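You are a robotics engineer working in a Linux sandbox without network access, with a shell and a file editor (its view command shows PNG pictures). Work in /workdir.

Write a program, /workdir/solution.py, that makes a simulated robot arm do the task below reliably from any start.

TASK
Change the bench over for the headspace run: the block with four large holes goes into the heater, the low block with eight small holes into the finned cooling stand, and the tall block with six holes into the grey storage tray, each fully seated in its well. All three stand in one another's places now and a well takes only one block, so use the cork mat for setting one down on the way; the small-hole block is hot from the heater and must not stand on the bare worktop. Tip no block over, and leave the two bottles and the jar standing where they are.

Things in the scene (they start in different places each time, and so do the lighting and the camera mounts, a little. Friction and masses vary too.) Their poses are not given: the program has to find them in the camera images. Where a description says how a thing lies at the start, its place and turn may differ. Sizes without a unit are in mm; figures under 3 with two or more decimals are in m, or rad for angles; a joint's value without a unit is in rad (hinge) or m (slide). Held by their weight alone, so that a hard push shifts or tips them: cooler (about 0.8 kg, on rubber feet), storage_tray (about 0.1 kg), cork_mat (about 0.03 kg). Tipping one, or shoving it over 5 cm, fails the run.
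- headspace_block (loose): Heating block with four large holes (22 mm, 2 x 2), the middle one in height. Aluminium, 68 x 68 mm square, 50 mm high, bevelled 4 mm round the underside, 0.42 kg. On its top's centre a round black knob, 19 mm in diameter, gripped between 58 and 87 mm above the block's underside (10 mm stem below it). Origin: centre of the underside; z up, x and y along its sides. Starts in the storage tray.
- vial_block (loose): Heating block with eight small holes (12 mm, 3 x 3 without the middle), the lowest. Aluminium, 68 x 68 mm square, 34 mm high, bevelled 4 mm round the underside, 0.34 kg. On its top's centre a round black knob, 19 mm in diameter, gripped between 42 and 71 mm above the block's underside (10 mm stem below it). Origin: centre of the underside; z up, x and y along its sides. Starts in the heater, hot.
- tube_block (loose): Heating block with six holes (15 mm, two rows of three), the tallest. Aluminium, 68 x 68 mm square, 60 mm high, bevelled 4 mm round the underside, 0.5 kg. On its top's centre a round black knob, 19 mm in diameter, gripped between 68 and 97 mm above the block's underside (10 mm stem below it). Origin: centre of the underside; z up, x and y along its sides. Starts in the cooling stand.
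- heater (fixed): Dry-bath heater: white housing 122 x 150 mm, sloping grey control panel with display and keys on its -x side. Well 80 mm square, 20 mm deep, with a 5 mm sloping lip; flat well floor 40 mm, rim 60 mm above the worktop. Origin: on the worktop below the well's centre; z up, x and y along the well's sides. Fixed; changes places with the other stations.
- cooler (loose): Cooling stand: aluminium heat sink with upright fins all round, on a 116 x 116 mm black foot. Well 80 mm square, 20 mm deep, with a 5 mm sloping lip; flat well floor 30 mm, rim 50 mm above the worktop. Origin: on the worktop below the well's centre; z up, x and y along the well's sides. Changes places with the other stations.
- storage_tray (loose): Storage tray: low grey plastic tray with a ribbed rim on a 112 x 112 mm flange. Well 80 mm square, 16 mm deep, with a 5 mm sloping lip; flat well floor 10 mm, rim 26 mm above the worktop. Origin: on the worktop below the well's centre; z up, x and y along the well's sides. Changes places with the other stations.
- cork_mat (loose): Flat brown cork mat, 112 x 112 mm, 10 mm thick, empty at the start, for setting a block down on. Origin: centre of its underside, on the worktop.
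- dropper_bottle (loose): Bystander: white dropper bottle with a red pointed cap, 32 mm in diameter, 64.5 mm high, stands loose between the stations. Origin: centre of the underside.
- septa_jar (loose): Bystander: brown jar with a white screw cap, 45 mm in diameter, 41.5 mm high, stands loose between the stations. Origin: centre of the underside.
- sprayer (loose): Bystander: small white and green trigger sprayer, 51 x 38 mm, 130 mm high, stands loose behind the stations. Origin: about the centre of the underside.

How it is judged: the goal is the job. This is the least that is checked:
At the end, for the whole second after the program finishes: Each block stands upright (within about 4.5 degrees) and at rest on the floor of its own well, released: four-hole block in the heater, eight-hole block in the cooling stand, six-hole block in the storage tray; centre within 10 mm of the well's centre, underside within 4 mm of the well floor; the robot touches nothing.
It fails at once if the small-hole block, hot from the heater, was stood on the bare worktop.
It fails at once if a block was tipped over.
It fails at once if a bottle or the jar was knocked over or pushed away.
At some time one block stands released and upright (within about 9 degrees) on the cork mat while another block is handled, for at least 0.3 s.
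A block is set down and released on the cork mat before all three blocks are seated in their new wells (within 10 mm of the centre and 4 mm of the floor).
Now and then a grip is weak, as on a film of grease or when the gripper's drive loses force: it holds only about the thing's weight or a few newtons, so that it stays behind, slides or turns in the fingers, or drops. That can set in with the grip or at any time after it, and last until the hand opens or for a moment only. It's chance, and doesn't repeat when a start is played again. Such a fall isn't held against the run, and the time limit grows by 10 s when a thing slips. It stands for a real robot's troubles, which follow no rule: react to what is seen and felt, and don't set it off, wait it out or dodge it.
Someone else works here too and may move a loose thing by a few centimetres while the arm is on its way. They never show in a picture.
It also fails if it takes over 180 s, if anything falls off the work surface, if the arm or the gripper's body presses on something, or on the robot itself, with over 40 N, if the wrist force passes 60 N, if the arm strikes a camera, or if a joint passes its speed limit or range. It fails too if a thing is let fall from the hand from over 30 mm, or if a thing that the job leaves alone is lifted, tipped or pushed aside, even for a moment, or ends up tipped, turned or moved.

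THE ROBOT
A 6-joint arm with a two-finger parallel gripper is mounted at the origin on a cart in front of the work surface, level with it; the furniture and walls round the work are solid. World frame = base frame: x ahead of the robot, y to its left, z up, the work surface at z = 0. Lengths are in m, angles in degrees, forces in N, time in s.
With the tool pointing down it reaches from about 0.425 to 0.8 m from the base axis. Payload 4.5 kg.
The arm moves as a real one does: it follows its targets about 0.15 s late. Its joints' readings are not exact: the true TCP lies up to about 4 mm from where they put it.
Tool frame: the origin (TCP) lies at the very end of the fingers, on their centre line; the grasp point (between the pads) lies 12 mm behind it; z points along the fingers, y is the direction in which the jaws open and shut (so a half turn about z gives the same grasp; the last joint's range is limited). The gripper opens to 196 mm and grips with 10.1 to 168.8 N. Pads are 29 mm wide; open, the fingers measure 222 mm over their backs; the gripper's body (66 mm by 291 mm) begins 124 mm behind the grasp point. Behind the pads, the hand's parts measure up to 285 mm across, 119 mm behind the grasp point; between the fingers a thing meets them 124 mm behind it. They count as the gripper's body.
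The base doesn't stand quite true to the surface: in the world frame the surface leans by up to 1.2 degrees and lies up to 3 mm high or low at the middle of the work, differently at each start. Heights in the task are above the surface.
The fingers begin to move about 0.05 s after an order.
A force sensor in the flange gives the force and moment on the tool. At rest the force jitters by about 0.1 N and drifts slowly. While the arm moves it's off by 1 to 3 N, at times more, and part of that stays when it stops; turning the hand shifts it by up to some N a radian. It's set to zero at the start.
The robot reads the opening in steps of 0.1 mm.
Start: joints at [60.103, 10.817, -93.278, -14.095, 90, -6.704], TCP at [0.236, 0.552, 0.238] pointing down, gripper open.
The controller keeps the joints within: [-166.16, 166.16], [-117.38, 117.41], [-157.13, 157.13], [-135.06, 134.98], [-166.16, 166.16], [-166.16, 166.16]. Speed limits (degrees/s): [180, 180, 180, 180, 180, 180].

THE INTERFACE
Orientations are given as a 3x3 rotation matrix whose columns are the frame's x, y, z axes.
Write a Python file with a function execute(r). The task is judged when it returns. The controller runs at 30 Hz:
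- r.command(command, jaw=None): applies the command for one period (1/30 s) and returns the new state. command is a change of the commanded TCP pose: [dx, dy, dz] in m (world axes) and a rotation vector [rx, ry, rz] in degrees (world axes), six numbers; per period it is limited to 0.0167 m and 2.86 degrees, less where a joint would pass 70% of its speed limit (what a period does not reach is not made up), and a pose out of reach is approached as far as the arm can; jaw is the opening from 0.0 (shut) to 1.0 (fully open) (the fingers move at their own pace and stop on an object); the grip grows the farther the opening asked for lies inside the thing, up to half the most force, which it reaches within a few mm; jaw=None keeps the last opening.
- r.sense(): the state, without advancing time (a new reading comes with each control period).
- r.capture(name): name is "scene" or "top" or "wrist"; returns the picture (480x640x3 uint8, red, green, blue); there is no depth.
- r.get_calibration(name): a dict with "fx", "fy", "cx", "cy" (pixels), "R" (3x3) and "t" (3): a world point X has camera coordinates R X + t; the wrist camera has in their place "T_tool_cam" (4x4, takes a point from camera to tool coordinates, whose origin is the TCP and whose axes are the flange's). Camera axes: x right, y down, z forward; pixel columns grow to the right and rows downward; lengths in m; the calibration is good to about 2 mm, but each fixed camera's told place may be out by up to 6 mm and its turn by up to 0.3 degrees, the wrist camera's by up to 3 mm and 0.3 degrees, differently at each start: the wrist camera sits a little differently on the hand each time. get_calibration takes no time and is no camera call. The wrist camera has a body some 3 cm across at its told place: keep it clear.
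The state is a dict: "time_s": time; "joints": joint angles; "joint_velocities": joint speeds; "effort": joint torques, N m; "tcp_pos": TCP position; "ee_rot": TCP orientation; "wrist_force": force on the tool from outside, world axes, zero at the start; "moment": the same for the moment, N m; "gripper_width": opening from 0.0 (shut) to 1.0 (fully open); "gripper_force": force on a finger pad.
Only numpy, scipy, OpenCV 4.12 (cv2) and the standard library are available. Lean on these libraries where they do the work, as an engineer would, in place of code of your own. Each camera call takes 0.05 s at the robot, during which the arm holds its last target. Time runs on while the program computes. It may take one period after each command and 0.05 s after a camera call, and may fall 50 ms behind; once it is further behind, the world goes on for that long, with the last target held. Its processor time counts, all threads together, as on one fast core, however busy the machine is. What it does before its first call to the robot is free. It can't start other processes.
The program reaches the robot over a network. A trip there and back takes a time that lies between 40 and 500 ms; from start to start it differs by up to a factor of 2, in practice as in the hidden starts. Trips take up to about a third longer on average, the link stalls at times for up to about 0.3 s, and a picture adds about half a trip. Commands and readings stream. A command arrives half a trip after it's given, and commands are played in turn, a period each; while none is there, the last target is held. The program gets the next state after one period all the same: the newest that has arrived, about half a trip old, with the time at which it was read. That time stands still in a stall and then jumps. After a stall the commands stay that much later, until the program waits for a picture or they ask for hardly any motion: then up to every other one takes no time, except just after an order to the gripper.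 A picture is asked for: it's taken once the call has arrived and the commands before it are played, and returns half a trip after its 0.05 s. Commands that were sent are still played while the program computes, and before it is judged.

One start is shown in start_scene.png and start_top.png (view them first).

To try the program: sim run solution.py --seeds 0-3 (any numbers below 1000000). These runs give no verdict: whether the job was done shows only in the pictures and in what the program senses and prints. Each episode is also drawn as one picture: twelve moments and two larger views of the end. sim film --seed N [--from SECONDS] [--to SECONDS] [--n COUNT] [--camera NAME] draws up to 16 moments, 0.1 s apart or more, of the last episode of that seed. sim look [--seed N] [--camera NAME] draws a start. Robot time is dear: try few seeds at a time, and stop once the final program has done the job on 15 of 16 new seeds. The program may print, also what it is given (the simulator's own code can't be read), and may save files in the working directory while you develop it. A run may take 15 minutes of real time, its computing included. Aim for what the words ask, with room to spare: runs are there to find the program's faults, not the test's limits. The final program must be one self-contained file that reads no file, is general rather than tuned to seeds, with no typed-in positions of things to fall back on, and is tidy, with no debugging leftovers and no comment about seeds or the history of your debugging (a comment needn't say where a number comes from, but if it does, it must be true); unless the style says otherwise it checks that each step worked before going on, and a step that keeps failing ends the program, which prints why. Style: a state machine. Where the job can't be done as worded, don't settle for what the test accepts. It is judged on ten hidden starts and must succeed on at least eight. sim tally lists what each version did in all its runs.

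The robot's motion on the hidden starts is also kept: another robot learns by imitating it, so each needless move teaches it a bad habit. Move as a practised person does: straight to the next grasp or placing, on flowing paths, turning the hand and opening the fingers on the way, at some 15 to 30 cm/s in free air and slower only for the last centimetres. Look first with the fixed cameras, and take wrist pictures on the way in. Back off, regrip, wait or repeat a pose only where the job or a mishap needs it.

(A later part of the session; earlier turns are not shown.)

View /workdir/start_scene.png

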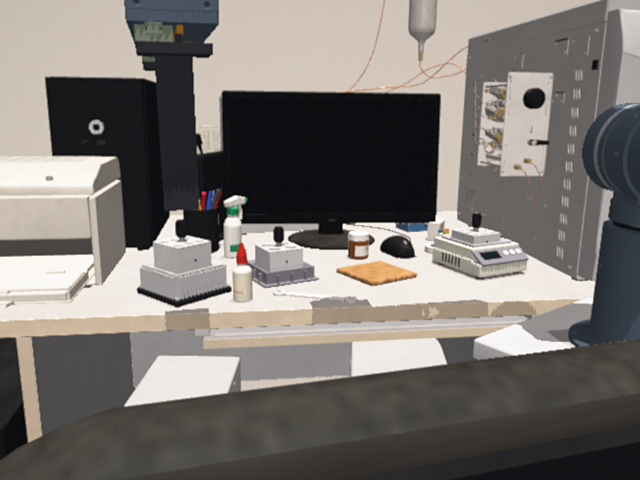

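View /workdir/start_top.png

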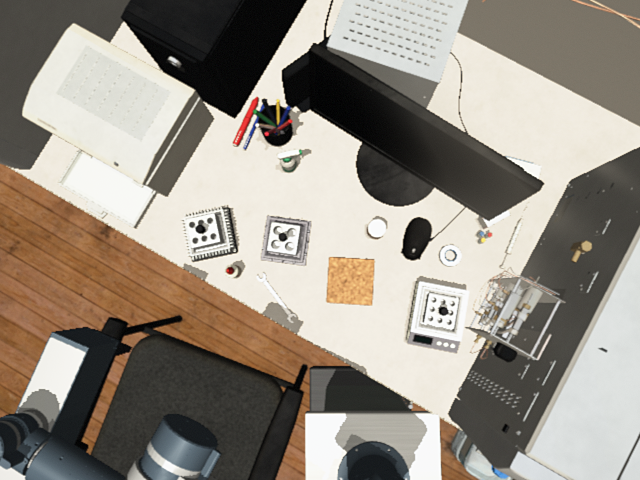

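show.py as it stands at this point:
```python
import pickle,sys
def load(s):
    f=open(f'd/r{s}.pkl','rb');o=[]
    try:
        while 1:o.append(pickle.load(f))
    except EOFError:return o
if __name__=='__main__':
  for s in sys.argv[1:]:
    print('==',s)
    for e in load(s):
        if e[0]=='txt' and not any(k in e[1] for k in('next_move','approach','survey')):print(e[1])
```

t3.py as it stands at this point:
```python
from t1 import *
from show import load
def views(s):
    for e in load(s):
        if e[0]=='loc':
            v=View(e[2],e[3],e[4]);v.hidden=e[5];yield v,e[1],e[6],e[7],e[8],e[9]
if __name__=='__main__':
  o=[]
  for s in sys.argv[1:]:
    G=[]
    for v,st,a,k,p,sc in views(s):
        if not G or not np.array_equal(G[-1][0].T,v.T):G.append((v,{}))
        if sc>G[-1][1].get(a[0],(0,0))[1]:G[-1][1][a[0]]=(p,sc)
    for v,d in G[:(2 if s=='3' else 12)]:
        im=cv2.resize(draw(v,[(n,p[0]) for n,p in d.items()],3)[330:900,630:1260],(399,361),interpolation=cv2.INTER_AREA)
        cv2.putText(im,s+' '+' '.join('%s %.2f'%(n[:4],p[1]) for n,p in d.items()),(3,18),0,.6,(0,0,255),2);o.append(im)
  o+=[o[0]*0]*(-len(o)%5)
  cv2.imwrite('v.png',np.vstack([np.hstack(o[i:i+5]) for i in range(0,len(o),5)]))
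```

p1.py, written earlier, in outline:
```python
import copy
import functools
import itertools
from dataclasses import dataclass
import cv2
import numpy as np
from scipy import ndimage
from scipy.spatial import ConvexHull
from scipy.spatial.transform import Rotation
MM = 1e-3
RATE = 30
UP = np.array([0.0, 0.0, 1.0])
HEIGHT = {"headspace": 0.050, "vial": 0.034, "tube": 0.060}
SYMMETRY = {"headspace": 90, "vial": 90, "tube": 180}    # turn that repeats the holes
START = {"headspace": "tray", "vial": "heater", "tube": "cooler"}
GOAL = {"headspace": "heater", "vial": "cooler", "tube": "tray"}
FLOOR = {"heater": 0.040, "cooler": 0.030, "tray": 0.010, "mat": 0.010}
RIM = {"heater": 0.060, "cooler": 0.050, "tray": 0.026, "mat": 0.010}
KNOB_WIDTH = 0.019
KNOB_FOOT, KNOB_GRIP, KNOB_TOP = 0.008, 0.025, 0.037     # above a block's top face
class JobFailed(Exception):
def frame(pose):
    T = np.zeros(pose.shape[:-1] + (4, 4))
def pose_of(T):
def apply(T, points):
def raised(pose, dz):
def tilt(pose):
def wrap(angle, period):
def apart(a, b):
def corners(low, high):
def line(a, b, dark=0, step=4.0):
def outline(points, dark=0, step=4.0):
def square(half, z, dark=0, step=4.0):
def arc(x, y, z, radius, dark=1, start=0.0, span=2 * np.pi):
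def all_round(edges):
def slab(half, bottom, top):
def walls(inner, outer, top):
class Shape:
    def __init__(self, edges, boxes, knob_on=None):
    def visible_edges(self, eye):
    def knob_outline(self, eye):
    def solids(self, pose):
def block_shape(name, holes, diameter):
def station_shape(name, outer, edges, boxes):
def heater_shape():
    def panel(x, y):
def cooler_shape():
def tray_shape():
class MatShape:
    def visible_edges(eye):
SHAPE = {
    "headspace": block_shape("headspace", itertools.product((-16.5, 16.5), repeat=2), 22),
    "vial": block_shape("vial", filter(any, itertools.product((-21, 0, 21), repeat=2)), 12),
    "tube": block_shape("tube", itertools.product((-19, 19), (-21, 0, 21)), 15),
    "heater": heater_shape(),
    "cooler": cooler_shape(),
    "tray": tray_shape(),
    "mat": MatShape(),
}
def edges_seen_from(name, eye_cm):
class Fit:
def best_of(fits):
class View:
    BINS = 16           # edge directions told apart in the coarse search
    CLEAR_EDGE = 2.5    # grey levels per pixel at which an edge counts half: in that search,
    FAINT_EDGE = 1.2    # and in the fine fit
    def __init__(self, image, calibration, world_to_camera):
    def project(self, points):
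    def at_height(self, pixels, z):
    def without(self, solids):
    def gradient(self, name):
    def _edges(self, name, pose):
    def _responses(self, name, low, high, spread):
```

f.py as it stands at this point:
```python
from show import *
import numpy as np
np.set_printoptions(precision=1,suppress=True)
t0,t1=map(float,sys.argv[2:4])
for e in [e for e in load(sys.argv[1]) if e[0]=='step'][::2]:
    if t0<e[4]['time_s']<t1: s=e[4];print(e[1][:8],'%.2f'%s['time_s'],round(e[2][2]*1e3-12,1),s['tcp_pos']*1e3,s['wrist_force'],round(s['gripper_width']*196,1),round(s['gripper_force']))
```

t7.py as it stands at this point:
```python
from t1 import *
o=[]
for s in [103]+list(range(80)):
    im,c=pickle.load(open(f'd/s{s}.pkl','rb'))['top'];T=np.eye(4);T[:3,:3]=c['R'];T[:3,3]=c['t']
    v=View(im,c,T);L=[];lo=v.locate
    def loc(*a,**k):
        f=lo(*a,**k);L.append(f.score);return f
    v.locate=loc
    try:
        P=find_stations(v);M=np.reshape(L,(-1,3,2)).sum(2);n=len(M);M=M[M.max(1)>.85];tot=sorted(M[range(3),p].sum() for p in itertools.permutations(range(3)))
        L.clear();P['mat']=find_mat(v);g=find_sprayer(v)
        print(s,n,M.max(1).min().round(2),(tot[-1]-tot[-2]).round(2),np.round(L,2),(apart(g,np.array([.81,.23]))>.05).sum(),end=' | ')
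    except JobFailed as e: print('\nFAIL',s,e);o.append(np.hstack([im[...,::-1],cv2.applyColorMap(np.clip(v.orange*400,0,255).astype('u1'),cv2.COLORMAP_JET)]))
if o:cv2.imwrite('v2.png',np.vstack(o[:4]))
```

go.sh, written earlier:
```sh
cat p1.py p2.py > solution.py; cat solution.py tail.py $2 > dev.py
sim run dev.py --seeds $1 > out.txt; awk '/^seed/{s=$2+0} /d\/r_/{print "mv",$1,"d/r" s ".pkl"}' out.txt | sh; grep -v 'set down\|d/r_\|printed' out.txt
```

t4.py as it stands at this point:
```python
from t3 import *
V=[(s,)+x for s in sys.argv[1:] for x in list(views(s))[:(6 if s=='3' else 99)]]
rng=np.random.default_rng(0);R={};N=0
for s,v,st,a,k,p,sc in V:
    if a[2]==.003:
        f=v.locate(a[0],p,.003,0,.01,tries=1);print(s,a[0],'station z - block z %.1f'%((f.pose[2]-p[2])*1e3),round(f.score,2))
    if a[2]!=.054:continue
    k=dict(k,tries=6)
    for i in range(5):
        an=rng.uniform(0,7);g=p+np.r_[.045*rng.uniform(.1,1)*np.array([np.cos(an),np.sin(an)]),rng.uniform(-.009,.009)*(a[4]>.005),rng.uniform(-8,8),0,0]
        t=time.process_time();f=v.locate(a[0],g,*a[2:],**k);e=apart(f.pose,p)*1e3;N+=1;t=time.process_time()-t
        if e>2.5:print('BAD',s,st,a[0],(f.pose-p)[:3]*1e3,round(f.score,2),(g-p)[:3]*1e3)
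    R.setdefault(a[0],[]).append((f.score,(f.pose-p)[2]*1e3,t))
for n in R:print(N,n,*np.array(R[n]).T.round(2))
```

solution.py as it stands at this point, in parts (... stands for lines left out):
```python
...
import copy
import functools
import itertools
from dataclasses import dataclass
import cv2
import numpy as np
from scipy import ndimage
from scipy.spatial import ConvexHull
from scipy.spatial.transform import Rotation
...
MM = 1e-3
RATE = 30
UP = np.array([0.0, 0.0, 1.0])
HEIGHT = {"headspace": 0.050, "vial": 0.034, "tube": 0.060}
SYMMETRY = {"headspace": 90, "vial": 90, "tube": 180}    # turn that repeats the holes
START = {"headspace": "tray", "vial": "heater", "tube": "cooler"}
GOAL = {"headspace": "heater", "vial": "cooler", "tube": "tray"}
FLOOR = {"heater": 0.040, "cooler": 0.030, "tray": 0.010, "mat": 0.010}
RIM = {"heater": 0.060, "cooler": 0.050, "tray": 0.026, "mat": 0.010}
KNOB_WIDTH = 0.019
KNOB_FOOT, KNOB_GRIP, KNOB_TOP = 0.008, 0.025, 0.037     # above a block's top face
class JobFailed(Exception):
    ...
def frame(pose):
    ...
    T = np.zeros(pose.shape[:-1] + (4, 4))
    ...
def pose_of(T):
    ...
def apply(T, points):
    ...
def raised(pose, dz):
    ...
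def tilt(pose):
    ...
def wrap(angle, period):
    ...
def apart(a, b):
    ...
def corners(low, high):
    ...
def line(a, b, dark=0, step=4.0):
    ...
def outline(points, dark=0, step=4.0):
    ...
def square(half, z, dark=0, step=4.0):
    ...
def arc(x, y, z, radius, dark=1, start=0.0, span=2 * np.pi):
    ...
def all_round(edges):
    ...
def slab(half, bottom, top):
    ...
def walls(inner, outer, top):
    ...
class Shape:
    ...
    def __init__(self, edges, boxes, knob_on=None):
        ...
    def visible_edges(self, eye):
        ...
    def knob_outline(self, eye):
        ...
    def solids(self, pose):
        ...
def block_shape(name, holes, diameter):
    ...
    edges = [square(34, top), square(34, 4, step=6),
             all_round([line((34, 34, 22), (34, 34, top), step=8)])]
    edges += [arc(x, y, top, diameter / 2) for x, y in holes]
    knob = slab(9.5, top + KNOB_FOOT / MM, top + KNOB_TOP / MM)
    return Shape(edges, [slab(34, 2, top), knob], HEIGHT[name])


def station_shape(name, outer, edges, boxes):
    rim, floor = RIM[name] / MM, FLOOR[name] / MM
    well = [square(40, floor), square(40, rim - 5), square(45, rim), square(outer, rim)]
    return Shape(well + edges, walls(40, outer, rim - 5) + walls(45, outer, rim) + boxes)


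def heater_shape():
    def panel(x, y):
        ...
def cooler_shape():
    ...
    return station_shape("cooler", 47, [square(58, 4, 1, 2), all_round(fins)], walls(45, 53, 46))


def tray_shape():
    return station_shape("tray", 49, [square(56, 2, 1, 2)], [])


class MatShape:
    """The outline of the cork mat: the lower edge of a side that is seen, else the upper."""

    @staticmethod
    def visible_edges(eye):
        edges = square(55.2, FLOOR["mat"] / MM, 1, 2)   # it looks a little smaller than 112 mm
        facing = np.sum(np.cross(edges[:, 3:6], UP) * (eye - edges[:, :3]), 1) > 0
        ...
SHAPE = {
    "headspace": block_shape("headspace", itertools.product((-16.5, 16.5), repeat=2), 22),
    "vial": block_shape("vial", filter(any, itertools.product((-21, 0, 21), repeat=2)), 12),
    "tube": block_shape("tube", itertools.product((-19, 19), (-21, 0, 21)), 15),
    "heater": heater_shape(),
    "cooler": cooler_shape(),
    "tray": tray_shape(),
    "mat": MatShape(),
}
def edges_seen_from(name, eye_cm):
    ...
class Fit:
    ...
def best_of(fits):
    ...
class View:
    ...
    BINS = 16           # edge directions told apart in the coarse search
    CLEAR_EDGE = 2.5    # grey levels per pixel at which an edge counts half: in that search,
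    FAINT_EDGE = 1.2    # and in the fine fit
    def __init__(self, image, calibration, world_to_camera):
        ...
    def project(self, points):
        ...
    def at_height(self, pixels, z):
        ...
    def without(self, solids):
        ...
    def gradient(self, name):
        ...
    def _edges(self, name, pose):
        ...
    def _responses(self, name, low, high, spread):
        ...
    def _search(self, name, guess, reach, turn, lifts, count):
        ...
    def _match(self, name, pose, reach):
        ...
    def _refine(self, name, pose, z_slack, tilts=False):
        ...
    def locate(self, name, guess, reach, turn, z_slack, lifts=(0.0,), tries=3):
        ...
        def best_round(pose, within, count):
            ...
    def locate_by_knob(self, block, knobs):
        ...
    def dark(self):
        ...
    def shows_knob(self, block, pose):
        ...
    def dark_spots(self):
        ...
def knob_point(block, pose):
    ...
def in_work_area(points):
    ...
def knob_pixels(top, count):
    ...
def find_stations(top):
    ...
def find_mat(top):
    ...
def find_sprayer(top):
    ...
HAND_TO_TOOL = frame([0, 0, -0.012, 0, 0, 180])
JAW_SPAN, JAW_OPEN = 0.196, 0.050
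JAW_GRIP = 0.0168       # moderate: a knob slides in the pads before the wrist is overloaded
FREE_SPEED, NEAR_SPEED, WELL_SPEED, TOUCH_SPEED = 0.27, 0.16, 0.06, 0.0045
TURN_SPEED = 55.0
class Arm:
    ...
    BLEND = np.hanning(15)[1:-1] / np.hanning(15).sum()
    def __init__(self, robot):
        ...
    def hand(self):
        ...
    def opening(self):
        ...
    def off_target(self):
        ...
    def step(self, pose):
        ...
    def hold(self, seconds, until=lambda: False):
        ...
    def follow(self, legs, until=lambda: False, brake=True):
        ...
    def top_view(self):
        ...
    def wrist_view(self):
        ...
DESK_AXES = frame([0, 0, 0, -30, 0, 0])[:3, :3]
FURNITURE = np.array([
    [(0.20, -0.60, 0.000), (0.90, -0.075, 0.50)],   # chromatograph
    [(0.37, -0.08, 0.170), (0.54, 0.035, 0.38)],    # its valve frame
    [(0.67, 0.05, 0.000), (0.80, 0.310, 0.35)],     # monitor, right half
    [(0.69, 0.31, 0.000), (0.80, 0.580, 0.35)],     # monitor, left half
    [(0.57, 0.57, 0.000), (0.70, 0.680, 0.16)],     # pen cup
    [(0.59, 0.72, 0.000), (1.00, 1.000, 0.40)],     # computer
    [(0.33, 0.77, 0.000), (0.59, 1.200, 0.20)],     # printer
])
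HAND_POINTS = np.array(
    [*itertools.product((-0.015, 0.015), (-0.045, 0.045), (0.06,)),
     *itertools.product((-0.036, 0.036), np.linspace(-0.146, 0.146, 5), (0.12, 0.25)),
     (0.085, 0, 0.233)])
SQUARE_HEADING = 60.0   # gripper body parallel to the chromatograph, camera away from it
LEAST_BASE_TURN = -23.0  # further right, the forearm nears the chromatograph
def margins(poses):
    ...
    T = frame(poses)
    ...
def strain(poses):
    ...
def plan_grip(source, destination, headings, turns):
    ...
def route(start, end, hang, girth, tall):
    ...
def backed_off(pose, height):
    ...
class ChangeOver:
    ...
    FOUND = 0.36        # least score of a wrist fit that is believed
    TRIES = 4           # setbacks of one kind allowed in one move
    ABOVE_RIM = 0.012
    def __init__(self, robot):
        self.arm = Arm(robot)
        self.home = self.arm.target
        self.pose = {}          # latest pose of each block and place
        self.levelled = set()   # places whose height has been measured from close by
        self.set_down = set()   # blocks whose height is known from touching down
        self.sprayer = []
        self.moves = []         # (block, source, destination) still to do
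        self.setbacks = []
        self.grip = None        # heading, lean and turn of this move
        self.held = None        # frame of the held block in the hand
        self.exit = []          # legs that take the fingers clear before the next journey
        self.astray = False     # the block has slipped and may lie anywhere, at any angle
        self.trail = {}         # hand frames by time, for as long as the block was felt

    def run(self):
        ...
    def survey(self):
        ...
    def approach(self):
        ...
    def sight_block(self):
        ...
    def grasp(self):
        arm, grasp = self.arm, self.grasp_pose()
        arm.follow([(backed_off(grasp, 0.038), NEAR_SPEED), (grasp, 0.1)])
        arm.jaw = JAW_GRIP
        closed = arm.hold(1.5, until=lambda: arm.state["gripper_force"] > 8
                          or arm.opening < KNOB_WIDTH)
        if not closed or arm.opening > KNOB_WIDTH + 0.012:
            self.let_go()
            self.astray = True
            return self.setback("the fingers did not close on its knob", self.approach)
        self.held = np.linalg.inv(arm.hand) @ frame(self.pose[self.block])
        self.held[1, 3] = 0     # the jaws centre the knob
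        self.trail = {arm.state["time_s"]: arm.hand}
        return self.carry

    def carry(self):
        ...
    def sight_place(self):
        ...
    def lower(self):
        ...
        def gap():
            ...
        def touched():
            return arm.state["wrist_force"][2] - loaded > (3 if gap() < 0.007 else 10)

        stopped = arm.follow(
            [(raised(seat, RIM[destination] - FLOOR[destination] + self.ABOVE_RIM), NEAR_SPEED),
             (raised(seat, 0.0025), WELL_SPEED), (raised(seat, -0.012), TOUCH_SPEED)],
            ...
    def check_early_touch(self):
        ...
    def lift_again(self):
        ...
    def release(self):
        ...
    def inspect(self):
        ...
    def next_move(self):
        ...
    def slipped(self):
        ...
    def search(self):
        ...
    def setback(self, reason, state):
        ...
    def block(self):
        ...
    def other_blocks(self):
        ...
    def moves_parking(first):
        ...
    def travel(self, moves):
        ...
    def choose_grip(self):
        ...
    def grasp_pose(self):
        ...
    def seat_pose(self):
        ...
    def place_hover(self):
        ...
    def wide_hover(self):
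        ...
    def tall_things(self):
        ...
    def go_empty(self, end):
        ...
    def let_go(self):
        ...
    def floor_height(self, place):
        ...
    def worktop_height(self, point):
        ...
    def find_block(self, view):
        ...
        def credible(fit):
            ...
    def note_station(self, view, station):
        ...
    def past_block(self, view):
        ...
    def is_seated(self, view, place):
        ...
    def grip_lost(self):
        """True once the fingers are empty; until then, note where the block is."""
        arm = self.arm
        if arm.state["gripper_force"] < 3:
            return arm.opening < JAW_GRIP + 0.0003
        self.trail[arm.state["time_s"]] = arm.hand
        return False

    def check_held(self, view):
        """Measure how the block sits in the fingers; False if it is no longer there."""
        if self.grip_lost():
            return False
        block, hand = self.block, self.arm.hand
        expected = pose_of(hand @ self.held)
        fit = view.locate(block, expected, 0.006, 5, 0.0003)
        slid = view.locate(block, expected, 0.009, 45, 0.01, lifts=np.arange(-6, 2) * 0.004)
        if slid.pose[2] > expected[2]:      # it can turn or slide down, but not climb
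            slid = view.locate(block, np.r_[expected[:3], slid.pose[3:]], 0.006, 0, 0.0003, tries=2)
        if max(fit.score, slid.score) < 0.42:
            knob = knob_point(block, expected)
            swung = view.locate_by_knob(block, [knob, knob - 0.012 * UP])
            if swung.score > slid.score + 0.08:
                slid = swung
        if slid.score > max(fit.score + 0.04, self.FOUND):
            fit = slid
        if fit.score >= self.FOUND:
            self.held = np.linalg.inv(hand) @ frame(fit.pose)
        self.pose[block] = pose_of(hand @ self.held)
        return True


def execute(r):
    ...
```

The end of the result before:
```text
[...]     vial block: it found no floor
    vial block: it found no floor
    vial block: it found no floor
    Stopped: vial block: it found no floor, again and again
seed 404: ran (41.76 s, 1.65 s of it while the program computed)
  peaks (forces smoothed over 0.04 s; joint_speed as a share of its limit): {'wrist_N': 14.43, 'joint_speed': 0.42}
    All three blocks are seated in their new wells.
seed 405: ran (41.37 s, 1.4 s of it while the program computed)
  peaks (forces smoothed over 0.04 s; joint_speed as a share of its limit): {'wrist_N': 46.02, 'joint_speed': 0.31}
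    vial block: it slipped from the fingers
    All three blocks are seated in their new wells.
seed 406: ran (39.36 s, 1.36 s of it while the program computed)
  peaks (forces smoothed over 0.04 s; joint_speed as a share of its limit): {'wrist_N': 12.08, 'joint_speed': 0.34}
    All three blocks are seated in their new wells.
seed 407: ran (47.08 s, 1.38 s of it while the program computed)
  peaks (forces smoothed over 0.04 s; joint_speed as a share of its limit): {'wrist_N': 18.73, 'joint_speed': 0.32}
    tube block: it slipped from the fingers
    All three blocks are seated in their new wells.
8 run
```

```bash
cd /workdir; f=$(sim film --seed 403 --from 2.5 --to 13 --n 16 --camera scene | awk '{print $2}'); cp $f v2.png; sh go.sh 403; python3 show.py 403 | head -30;python3 t3.py 403 303
```

View /workdir/v.png

```text
seed 403: ran (37.63 s, 1.04 s of it while the program computed)
  peaks (forces smoothed over 0.04 s; joint_speed as a share of its limit): {'wrist_N': 6.47, 'joint_speed': 0.22}
    vial block: it found no floor
    vial block: it found no floor
    vial block: it found no floor
    vial block: it found no floor
    Stopped: vial block: it found no floor, again and again
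seed 403 drawn, picture: /workdir/pics/film_141_403.png
1 run
== 403
2.7 sight_block  w50.0 F0
     vial [615.  354.9  45.9   9.6] d[5.3 6.2 5.9 0.2] 0.51
     heater [613.7 353.6  -2.7   8.8] d[-1.3 -1.3 -8.6 -0.9] 0.63
     vial [614.6 354.2  38.9  10. ] d[-0.4 -0.7  0.1  0.3] 0.45
3.4 grasp [60.  0.  0.] w50.0 F0
5.2 carry  w18.4 F1
7.5 sight_place  w17.3 F25
     vial [480.   19.1  75.7   9.6] d[ 2.6 -2.1 -0.  -0.3] 0.52
     vial [478.5  18.   64.2   9.5] d[  1.1  -3.2 -11.6  -0.5] 0.58
     mat [481.5  23.7   2.2 -23.1] d[ 4.5  2.7  2.5 -0.1] 0.85
8.1 lower held [ -2.7  -2.6 -71.  -50.5   0.   -0.1] w17.3 F25
12.4 lift_again  w17.3 F25
13.3 sight_place  w17.3 F25
     vial [481.3  23.9  77.    9.5] d[ 0. -0.  0.  0.] 0.57
     vial [481.2  23.8  76.7   9.5] d[-0.  -0.  -0.3  0. ] 0.58
     mat [481.4  24.    3.9 -23.1] d[-0.1  0.3  4.1  0. ] 0.85
13.9 lower held [ -2.7  -2.6 -71.  -50.5   0.   -0.1] w17.3 F25
18.2 lift_again  w17.3 F25
19.1 sight_place  w17.3 F25
     vial [481.1  24.2  78.5   9.5] d[-0. -0.  0.  0.] 0.57
     vial [481.   24.2  79.    9.5] d[-0.   0.   0.5  0. ] 0.58
     vial [481.1  24.2  78.5   9.5] d[-0. -0.  0.  0.] 0.57
     mat [481.2  24.    3.8 -23.1] d[-0.2  0.   4.1  0. ] 0.85
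19.9 lower held [ -2.7  -2.6 -70.9 -50.5   0.   -0.1] w17.3 F25
24.2 lift_again  w17.3 F25
25.1 sight_place  w17.3 F25
     vial [481.   24.2  78.6   9.5] d[-0.  0.  0.  0.] 0.57
     vial [480.9  24.2  79.2   9.5] d[-0.   0.1  0.6 -0. ] 0.58
     vial [481.   24.2  78.6   9.5] d[-0.  0.  0.  0.] 0.57
```

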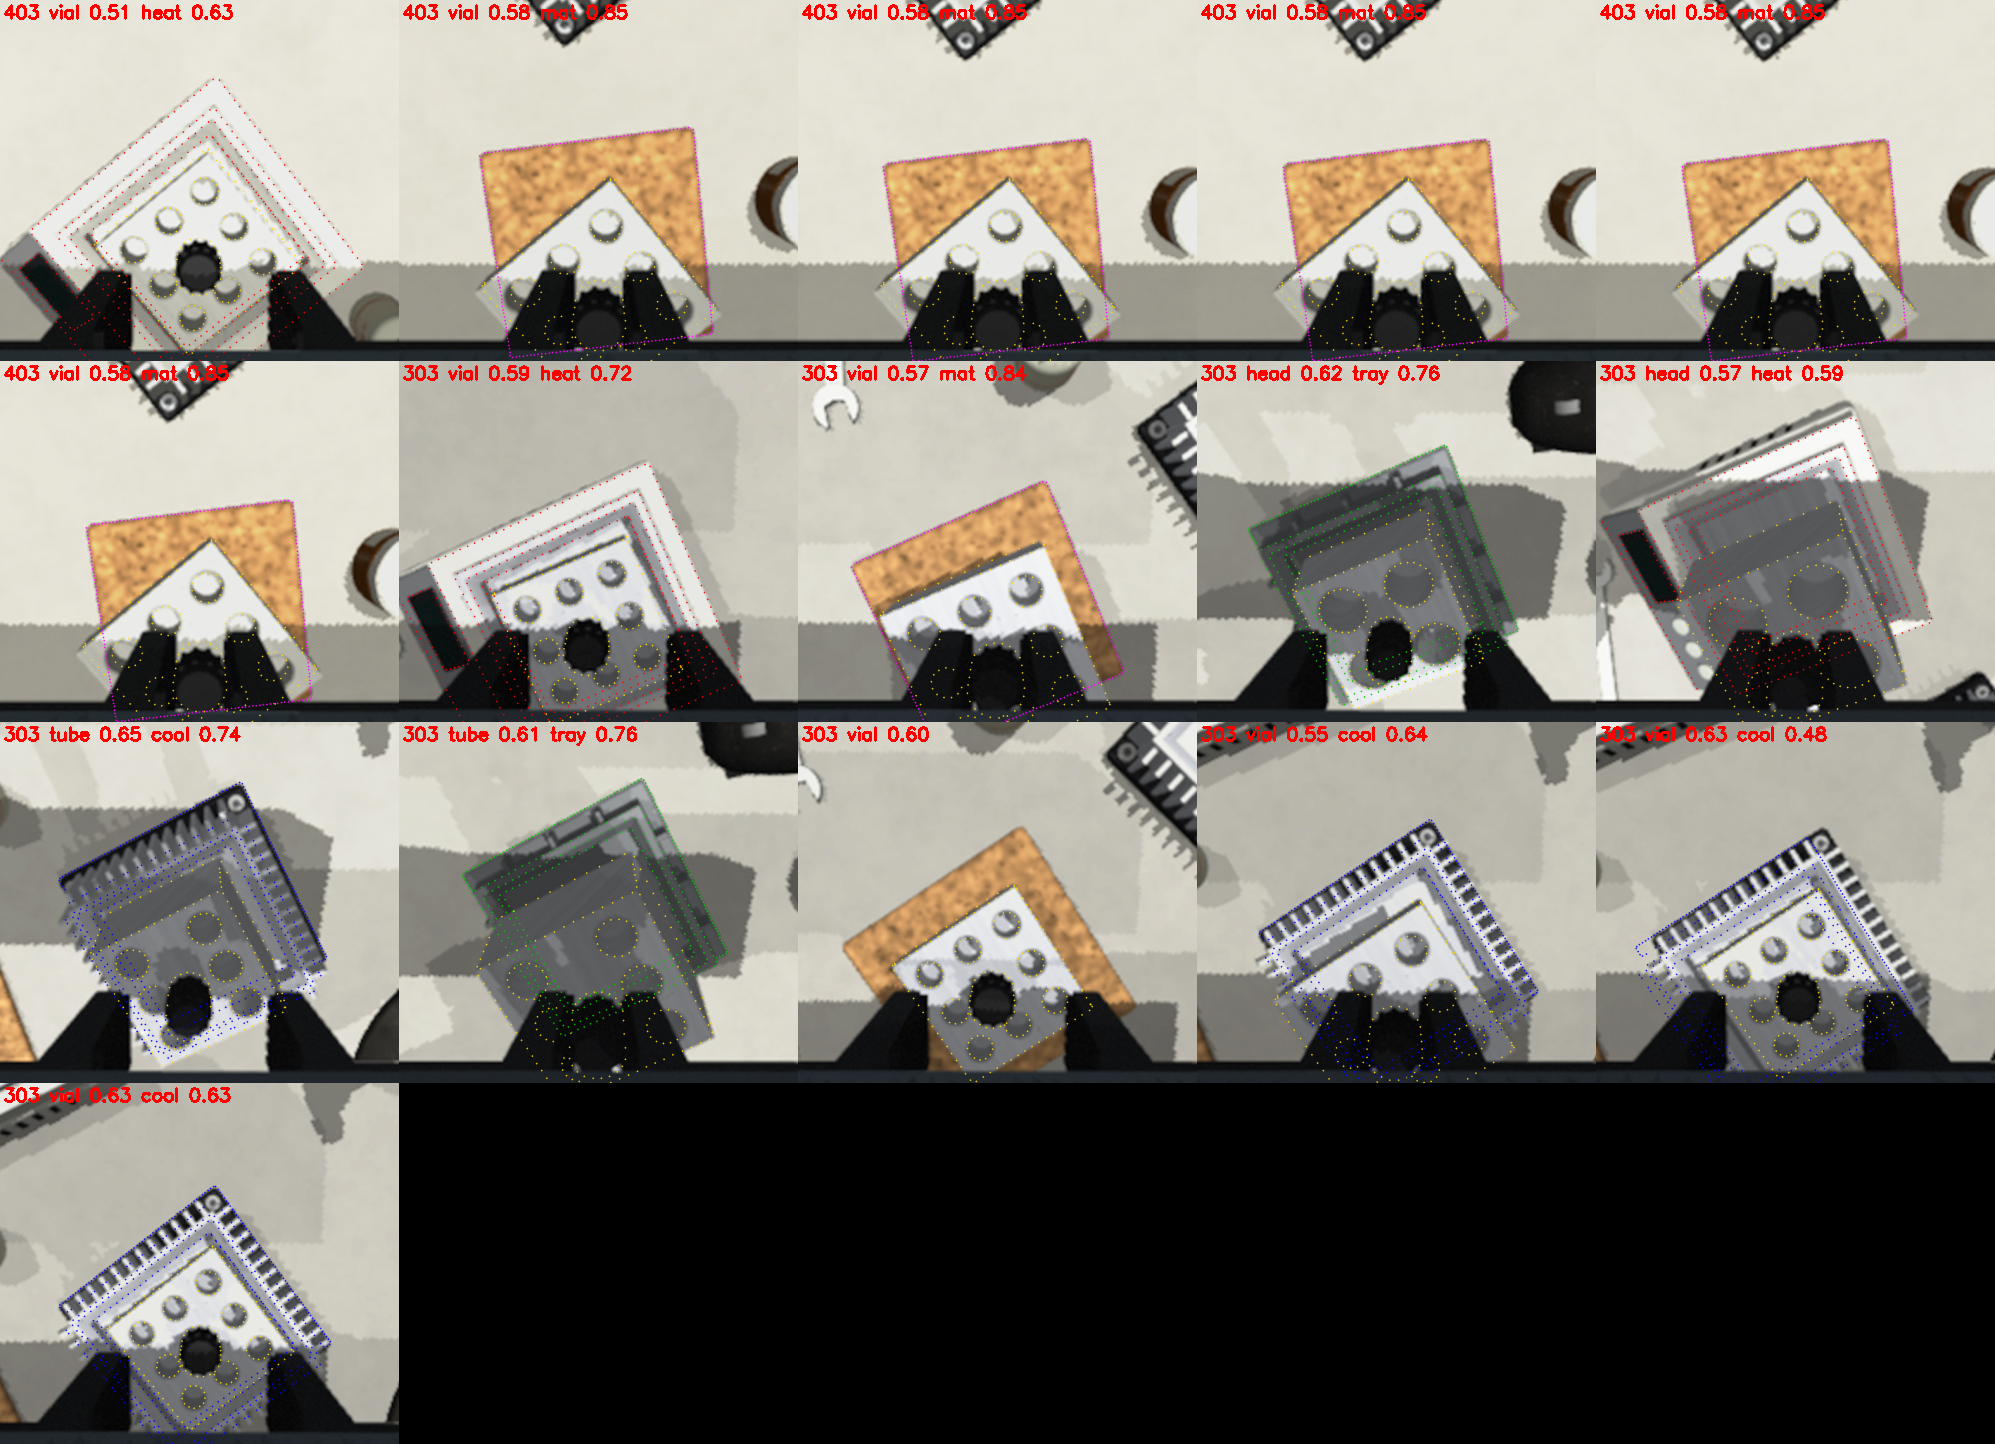

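```bash
cd /workdir; cat > t8.py <<'E'
from t3 import *
import p1
name=sys.argv[1]
D=[(v,(a[1] if st=='inspect' else p)) for s in (3,4,5,6,8,10,11,12,13,16,20,107,303) for v,st,a,k,p,sc in views(s) if a[0]==name]
def cooler(pitch,w,z,r0,r1,outer,foot,fz,occ,sc,sz,sr):
    fins=[line((r0,y+s,z),(r1,y+s,z),step=12) for y in (np.arange(12)-5.5)*pitch/4 for s in(-w/2,w/2)]
    return station_shape('cooler',outer,[square(foot,fz,1,2),all_round(fins+[arc(sc,sc,sz,sr,0)])],walls(45,occ,46))
def heater(h,z,outer,pz,sl,px,d0,d1,y0,y1,bx,b0,bp,br):
    P=lambda x,y:(x,y,pz+(x+59)*sl/20)
    return station_shape('heater',outer,[square(h,z),line(P(px,59),P(px,-59),1),outline([P(d0,y0),P(d0,y1),P(d1,y1),P(d1,y0)],1)]+[arc(*P(bx,b0-i*bp),br,0) for i in range(3)],walls(45,h,z))
f,x={'cooler':(cooler,[32,2.2,48,48,56,47,58,4,53,52,7,3.8]),'heater':(heater,[59,57,49,56,15,-87,-64,-82,5,48,-73,-10,16,5])}[name]
def sc(x):
    p1.SHAPE[name]=f(*x);edges_seen_from.cache_clear();return np.array([v._refine(name,p,.001).score for v,p in D])
x=np.array(x,float);b=sc(x);print(len(D),b.mean(),np.sort(b)[:6]);b=b.mean()
for st in (2,1,1,.5,.5):
    for i in range(len(x)):
        if name=='cooler' and i in(6,8):continue
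        for d in(st,-st):
            y=x.copy();y[i]+=d;s=sc(y).mean()
            if s>b+.0007:x,b=y,s;break
print(name,x,b,np.sort(sc(x))[:6]);print(np.mean([(v._refine(name,p,.01).pose-p)[:3]*1e3 for v,p in D],0))
E
export OPENBLAS_NUM_THREADS=1; python3 t8.py cooler & python3 t8.py heater; wait; python3 f.py 11 24 24.7
```

```text
32 0.6065185337186609 [0.467 0.494 0.512 0.515 0.545 0.574]
cooler [32.   2.7 47.  48.  56.  45.  58.   3.5 53.  50.   7.   1.8] 0.7243765935681759 [0.553 0.554 0.603 0.66  0.682 0.682]
[-0.151  0.035  0.407]
33 0.6473639744005806 [0.454 0.471 0.509 0.552 0.571 0.58 ]
heater [ 59.5  55.   49.   52.5  12.5 -89.  -63.5 -81.    4.   48.  -73.  -12.   16.    5. ] 0.7211415624843273 [0.493 0.564 0.599 0.61  0.639 0.649]
[-0.389 -0.378 -0.454]
carry 24.01 106.6 [613.3 140.1  74.6] [0.5 3.5 1.9] 17.7 13
carry 24.09 120.1 [613.3 140.1  74.6] [0.8 3.2 2. ] 17.7 13
carry 24.14 134.7 [613.  140.   74.5] [ 2.6  2.8 -0. ] 17.7 13
carry 24.24 148.6 [611.9 139.6  76.8] [ 1.4  1.3 -2.8] 17.7 13
carry 24.30 160.7 [611.9 139.6  81.5] [-0.   1.7 -2.6] 17.6 13
carry 24.34 170.5 [611.9 139.5  86.3] [ 0.1  2.3 -2.7] 17.4 13
carry 24.42 179.0 [611.8 139.   97.4] [ 1.4  3.8 -2. ] 17.2 7
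carry 24.48 187.0 [611.1 137.6 109.4] [1.3 3.9 0. ] 16.9 0
carry 24.56 194.1 [608.9 134.  124.6] [1.3 3.6 0.7] 16.9 0
carry 24.62 199.6 [605.6 128.5 138.6] [0.6 3.5 0.1] 16.7 0
```

```bash
cd /workdir; python3 - <<'E'
s=open('p1.py').read()
a=s.index("def station_shape");b=s.index("class MatShape")
s=s[:a]+'''def station_shape(name, edges, boxes):
    rim, floor = RIM[name] / MM, FLOOR[name] / MM
    well = [square(40, floor), square(40, rim - 5), square(45, rim)]
    return Shape(well + edges, walls(40, 47, rim - 5) + walls(45, 49, rim) + boxes)


def heater_shape():
    def panel(x, y):
        return x, y, 52.5 + (x + 59) * 0.625

    display = outline([panel(-63.5, 4), panel(-63.5, 48), panel(-81, 48), panel(-81, 4)], 1)
    keys = [arc(*panel(-73, y), 5, dark=0) for y in (-12, -28, -44)]
    housing = [square(49, 60), square(59.5, 55), line(panel(-89, 59), panel(-89, -59), 1)]
    return station_shape("heater", housing + [display] + keys, walls(45, 59.5, 55))


def cooler_shape():
    fins = [line((48, y + side, 47), (56, y + side, 47), step=8)
            for y in np.arange(-44, 45, 8) for side in (-1.35, 1.35)]
    return station_shape("cooler", [square(58, 3.5, 1, 2), all_round(fins)], walls(45, 53, 46))


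def tray_shape():
    return station_shape("tray", [square(49, 26), square(56, 2, 1, 2)], [])


'''+s[b:]
open('p1.py','w').write(s)
s=open('p2.py').read()
s=s.replace("raised(seat, -0.012)","raised(seat, -0.030)")
s=s.replace('''        if slid.score > max(fit.score + 0.04, self.FOUND):
''','''        # A knob that slides far towards the fingertips also eases the force on the pads.
        unfelt = (slid.pose[2] < expected[2] - 0.006
                  and self.arm.state["gripper_force"] > np.median(self.squeeze[:15]) - 0.8)
        if slid.score > max(fit.score + (0.12 if unfelt else 0.04), self.FOUND):
''').replace('''        self.trail[arm.state["time_s"]] = arm.hand
''','''        self.trail[arm.state["time_s"]] = arm.hand
        self.squeeze.append(arm.state["gripper_force"])
''').replace('''        self.trail = {arm.state["time_s"]: arm.hand}
''','''        self.trail, self.squeeze = {arm.state["time_s"]: arm.hand}, [0.0]
''').replace('''the block was felt
''','''the block was felt
        self.squeeze = []       # pad forces over that time
''')
open('p2.py','w').write(s)
E
cat p1.py p2.py > solution.py; export OPENBLAS_NUM_THREADS=1; python3 -c "
from t3 import *
for v,st,a,k,p,sc in views(303):
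    if st=='inspect':print(a[0],v.locate(*a,**k))"; (python3 t7.py | tr '|' '\n' | sort -k4 | head -5 )& (python3 t4.py 4 5 6 8 10 | grep BAD)& python3 t4.py 11 12 13 16 107 303 | grep BAD; wait; for s in 403 103; do sh go.sh $s; python3 show.py $s | grep gap; done
```

```text
vial Fit(pose=array([ 0.602,  0.099,  0.03 ,  8.051,  0.   , -0.   ]), score=np.float64(0.6310607786570157))
cooler Fit(pose=array([0.587, 0.098, 0.   , 6.737, 0.   , 0.   ]), score=np.float64(0.5555818455419429))
 
 66 5 1.08 0.38 [0.84] 2 
 34 3 1.01 0.41 [0.81] 2 
 26 3 1.15 0.43 [0.86] 2 
 62 3 1.06 0.44 [0.87] 4 
BAD 8 sight_place heater [ 0.212 -2.894 -0.851] 0.79 [-9.87  10.554  0.   ]
BAD 8 sight_place heater [ 0.27  -2.813 -0.496] 0.78 [4.04  6.953 0.   ]
BAD 8 sight_place heater [ 0.212 -2.895 -0.854] 0.79 [25.126 -1.274  0.   ]
BAD 8 sight_place heater [ 0.212 -2.896 -0.856] 0.79 [-38.979  -1.29    0.   ]
BAD 8 sight_place heater [ 0.235 -2.857 -0.675] 0.78 [ 12.116 -18.525   0.   ]
BAD 10 sight_block headspace [20.285 20.504 -0.198] 0.3 [12.26  33.175  6.381]
BAD 10 inspect headspace [ 3.095  3.645 18.337] 0.49 [-15.796 -19.891   0.304]
BAD 10 inspect headspace [ 3.118  3.183 12.722] 0.48 [ 7.348 22.581  1.485]
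BAD 11 sight_place cooler [-20.78  -29.898  -0.021] 0.67 [-16.238 -41.755   0.   ]
BAD 107 sight_place cooler [ -9.664 -16.041   0.018] 0.47 [  1.189 -20.753   0.   ]
BAD 303 sight_place cooler [-10.036 -15.981  -0.012] 0.57 [-10.8    16.419   0.   ]
seed 403: ran (41.54 s, 1.79 s of it while the program computed)
  peaks (forces smoothed over 0.04 s; joint_speed as a share of its limit): {'wrist_N': 18.49, 'joint_speed': 0.3}
    All three blocks are seated in their new wells.
seed 403 drawn, picture: /workdir/pics/film_142_403.png
1 run
10.4 release gap 0.5 w17.3 F25
20.4 release gap 0.3 w17.4 F25
29.8 release gap -1.0 w17.4 F26
38.3 release gap 0.9 w17.3 F25
seed 103: ran (49.39 s, 2.65 s of it while the program computed)
  peaks (forces smoothed over 0.04 s; joint_speed as a share of its limit): {'wrist_N': 24.6, 'joint_speed': 0.32}
    vial block: it is not seated
    All three blocks are seated in their new wells.
seed 103 drawn, picture: /workdir/pics/film_143_103.png
1 run
13.5 release gap -14.9 w17.3 F25
23.0 release gap 4.2 w17.4 F25
31.9 release gap -0.2 w17.4 F26
44.0 release gap -17.4 w17.3 F25
```

```bash
cd /workdir; python3 - <<'E'
s=open('p1.py').read()
s=s.replace('''    fins = [line((48, y + side, 47), (56, y + side, 47), step=8)
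            for y in np.arange(-44, 45, 8) for side in (-1.35, 1.35)]
''','''    fins = [line((52 - 4 * side, y + 1.35 * side, 47), (52 + 4 * side, y + 1.35 * side, 47), 1, 8)
            for y in np.arange(-44, 45, 8) for side in (-1, 1)]
''')
open('p1.py','w').write(s)
E
export OPENBLAS_NUM_THREADS=1; python3 -c "
from t3 import *
for v,st,a,k,p,sc in views(303):
    if st=='inspect':print(a[0],v.locate(*a,**k))"; sed "s/if a\[2\]!=.054/if a[2]!=.054 or a[0]!='cooler'/; s/range(5)/range(25)/" t4.py > t4c.py; (python3 t4c.py 3 4 5 6 8 10 103| grep 'BAD\|^[0-9]* cooler \[')& python3 t4c.py 11 12 13 16 107 303 403 20| grep 'BAD\|^[0-9]* cooler \['; wait; python3 show.py 103; python3 t3.py 103
```

View /workdir/v.png

```text
vial Fit(pose=array([ 0.602,  0.099,  0.03 ,  8.051,  0.   , -0.   ]), score=np.float64(0.6310607786570157))
cooler Fit(pose=array([0.602, 0.1  , 0.   , 7.207, 0.   , 0.   ]), score=np.float64(0.5105203992862322))
150 cooler [0.7  0.67 0.68 0.85 0.8  0.71] [ 0.08 -0.07  0.54 -0.01  0.12 -0.05] [0.31 0.26 0.28 0.19 0.29 0.32]
BAD 11 sight_place cooler [-20.776 -29.891   0.015] 0.67 [ -3.871 -14.933   0.   ]
BAD 11 sight_place cooler [-20.776 -29.896   0.003] 0.67 [ 34.45  -23.081   0.   ]
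BAD 11 sight_place cooler [-20.777 -29.896   0.001] 0.67 [25.666 -6.306  0.   ]
BAD 11 sight_place cooler [-20.782 -29.907  -0.03 ] 0.67 [ 13.747 -20.456   0.   ]
BAD 303 sight_place cooler [-10.048 -15.977  -0.003] 0.55 [ -0.685 -21.879   0.   ]
BAD 303 sight_place cooler [4.928 0.609 0.22 ] 0.51 [5.353 2.062 0.   ]
225 cooler [0.68 0.78 0.66 0.72 0.65 0.71 0.74 0.66 0.57] [ 0.59  0.64  0.08  0.11  0.21  0.1   0.4   0.07 -0.04] [0.26 0.29 0.29 0.16 0.26 0.27 0.28 0.65 0.18]
== 103
2.6 sight_block  w50.0 F0
     vial [601.1 357.   37.8   6.5] d[  2.7 -13.6  -2.2  -0.8] 0.55
     heater [601.9 358.   -2.7   7.8] d[ 0.7  1.  -0.5  1.3] 0.72
     vial [601.2 356.9  37.5   6.5] d[ 0.1 -0.   0.   0. ] 0.55
3.3 grasp [60.  0.  0.] w50.0 F0
5.1 carry  w18.1 F0
7.3 sight_place  w17.3 F25
     vial [438.9  38.4  76.8   6.7] d[ 2.9 -0.7 -0.   0.2] 0.40
     vial [437.3  36.8  63.8   6.7] d[  1.2  -2.3 -13.    0.2] 0.55
     mat [435.6  22.1  -3.6 -15.9] d[  0.3 -16.6  -3.1  -0.4] 0.82
8.0 lower held [ -2.2  -2.2 -73.1 -53.3   0.1  -0.1] w17.3 F25
13.5 release gap -14.9 w17.3 F25
14.9 sight_block  w50.0 F0
     headspace [ 413.6 -181.5    8.2    3.3] d[ -1.5 -17.5  -1.8  -0.6] 0.66
     tray [ 412.3 -182.4   -1.5    4.9] d[-1.2 -0.9  0.3  1.6] 0.75
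     headspace [ 413.6 -181.5    8.4    3.3] d[ 0.  0. -0.  0.] 0.65
15.7 grasp [60.  14.   3.9] w50.0 F0
17.4 carry  w18.4 F0
20.4 sight_place  w17.4 F25
     headspace [607.2 366.7 108.3   8.1] d[ 0.9  0.5 -0.2  0.3] 0.59
     headspace [607.  366.2 106.9   8. ] d[ 0.7  0.  -1.6  0.3] 0.60
     heater [600.4 359.2  -2.6   7.7] d[-1.4  1.2 -0.1 -0.1] 0.75
21.2 lower held [ 18.7  -0.6 -73.8 -57.2  -7.6  11.7] w17.4 F25
23.0 release gap 4.2 w17.4 F25
24.7 sight_block  w50.0 F0
     tube [598.7 102.8  30.6   2.6] d[ -0.2 -14.2   0.6  -0.6] 0.65
     cooler [601.6 105.2   2.4   3.2] d[2.9 2.5 1.8 0.7] 0.78
     tube [599.  103.2  31.4   2.6] d[ 0.3  0.5 -0.1  0. ] 0.65
25.3 grasp [60.  25.   1.7] w50.0 F0
27.0 carry  w18.4 F1
29.0 sight_place  w17.4 F26
     tube [ 421.4 -165.7   75.4    5.1] d[ 0.3  0.3 -0.2  0.2] 0.59
     tube [ 421.2 -166.2   74.5    5.2] d[ 0.1 -0.1 -1.1  0.3] 0.60
     tray [ 412.4 -182.    -1.6    4.9] d[0.1 0.4 0.  0. ] 0.79
29.6 lower held [ 36.3  -0.1 -78.5 -59.7 -13.1  21.3] w17.4 F26
31.9 release gap -0.2 w17.4 F26
33.5 sight_block  w50.0 F0
     vial [435.7  25.1  -8.2   6.7] d[-0.4  2.6  0.3 -0. ] 0.38
34.1 grasp [60.   0.  -3.5] w50.0 F0
35.8 carry  w18.1 F0
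37.2 sight_place  w17.3 F25
     vial [601.4 105.8 102.3   3.9] d[-0.   0.2  0.1  0.7] 0.38
     vial [600.  103.3  86.9   3.4] d[ -1.5  -2.4 -15.3   0.2] 0.55
     cooler [602.3 105.8   1.4   3.2] d[ 0.7  0.6 -0.  -0. ] 0.71
38.0 lower held [ -3.4  -0.  -75.3 -53.2   0.1  -0.1] w17.3 F25
44.0 release gap -17.4 w17.3 F25
44.2 inspect  w17.3 F25
     vial [603.2 106.1  14.4   3.3] d[ 0.3 -0.2  0.3  0. ] 0.40
47.0 sight_block  w50.0 F0
     vial [604.2 106.9  29.7   3.4] d[ 1.3  0.6 15.7  0.2] 0.60
     cooler [601.1 105.1   1.5   3.6] d[-1.2 -0.8  0.1  0.4] 0.74
     cooler [601.  105.1   1.5   3.6] d[-3.2 -1.8  0.1  0.4] 0.74
```

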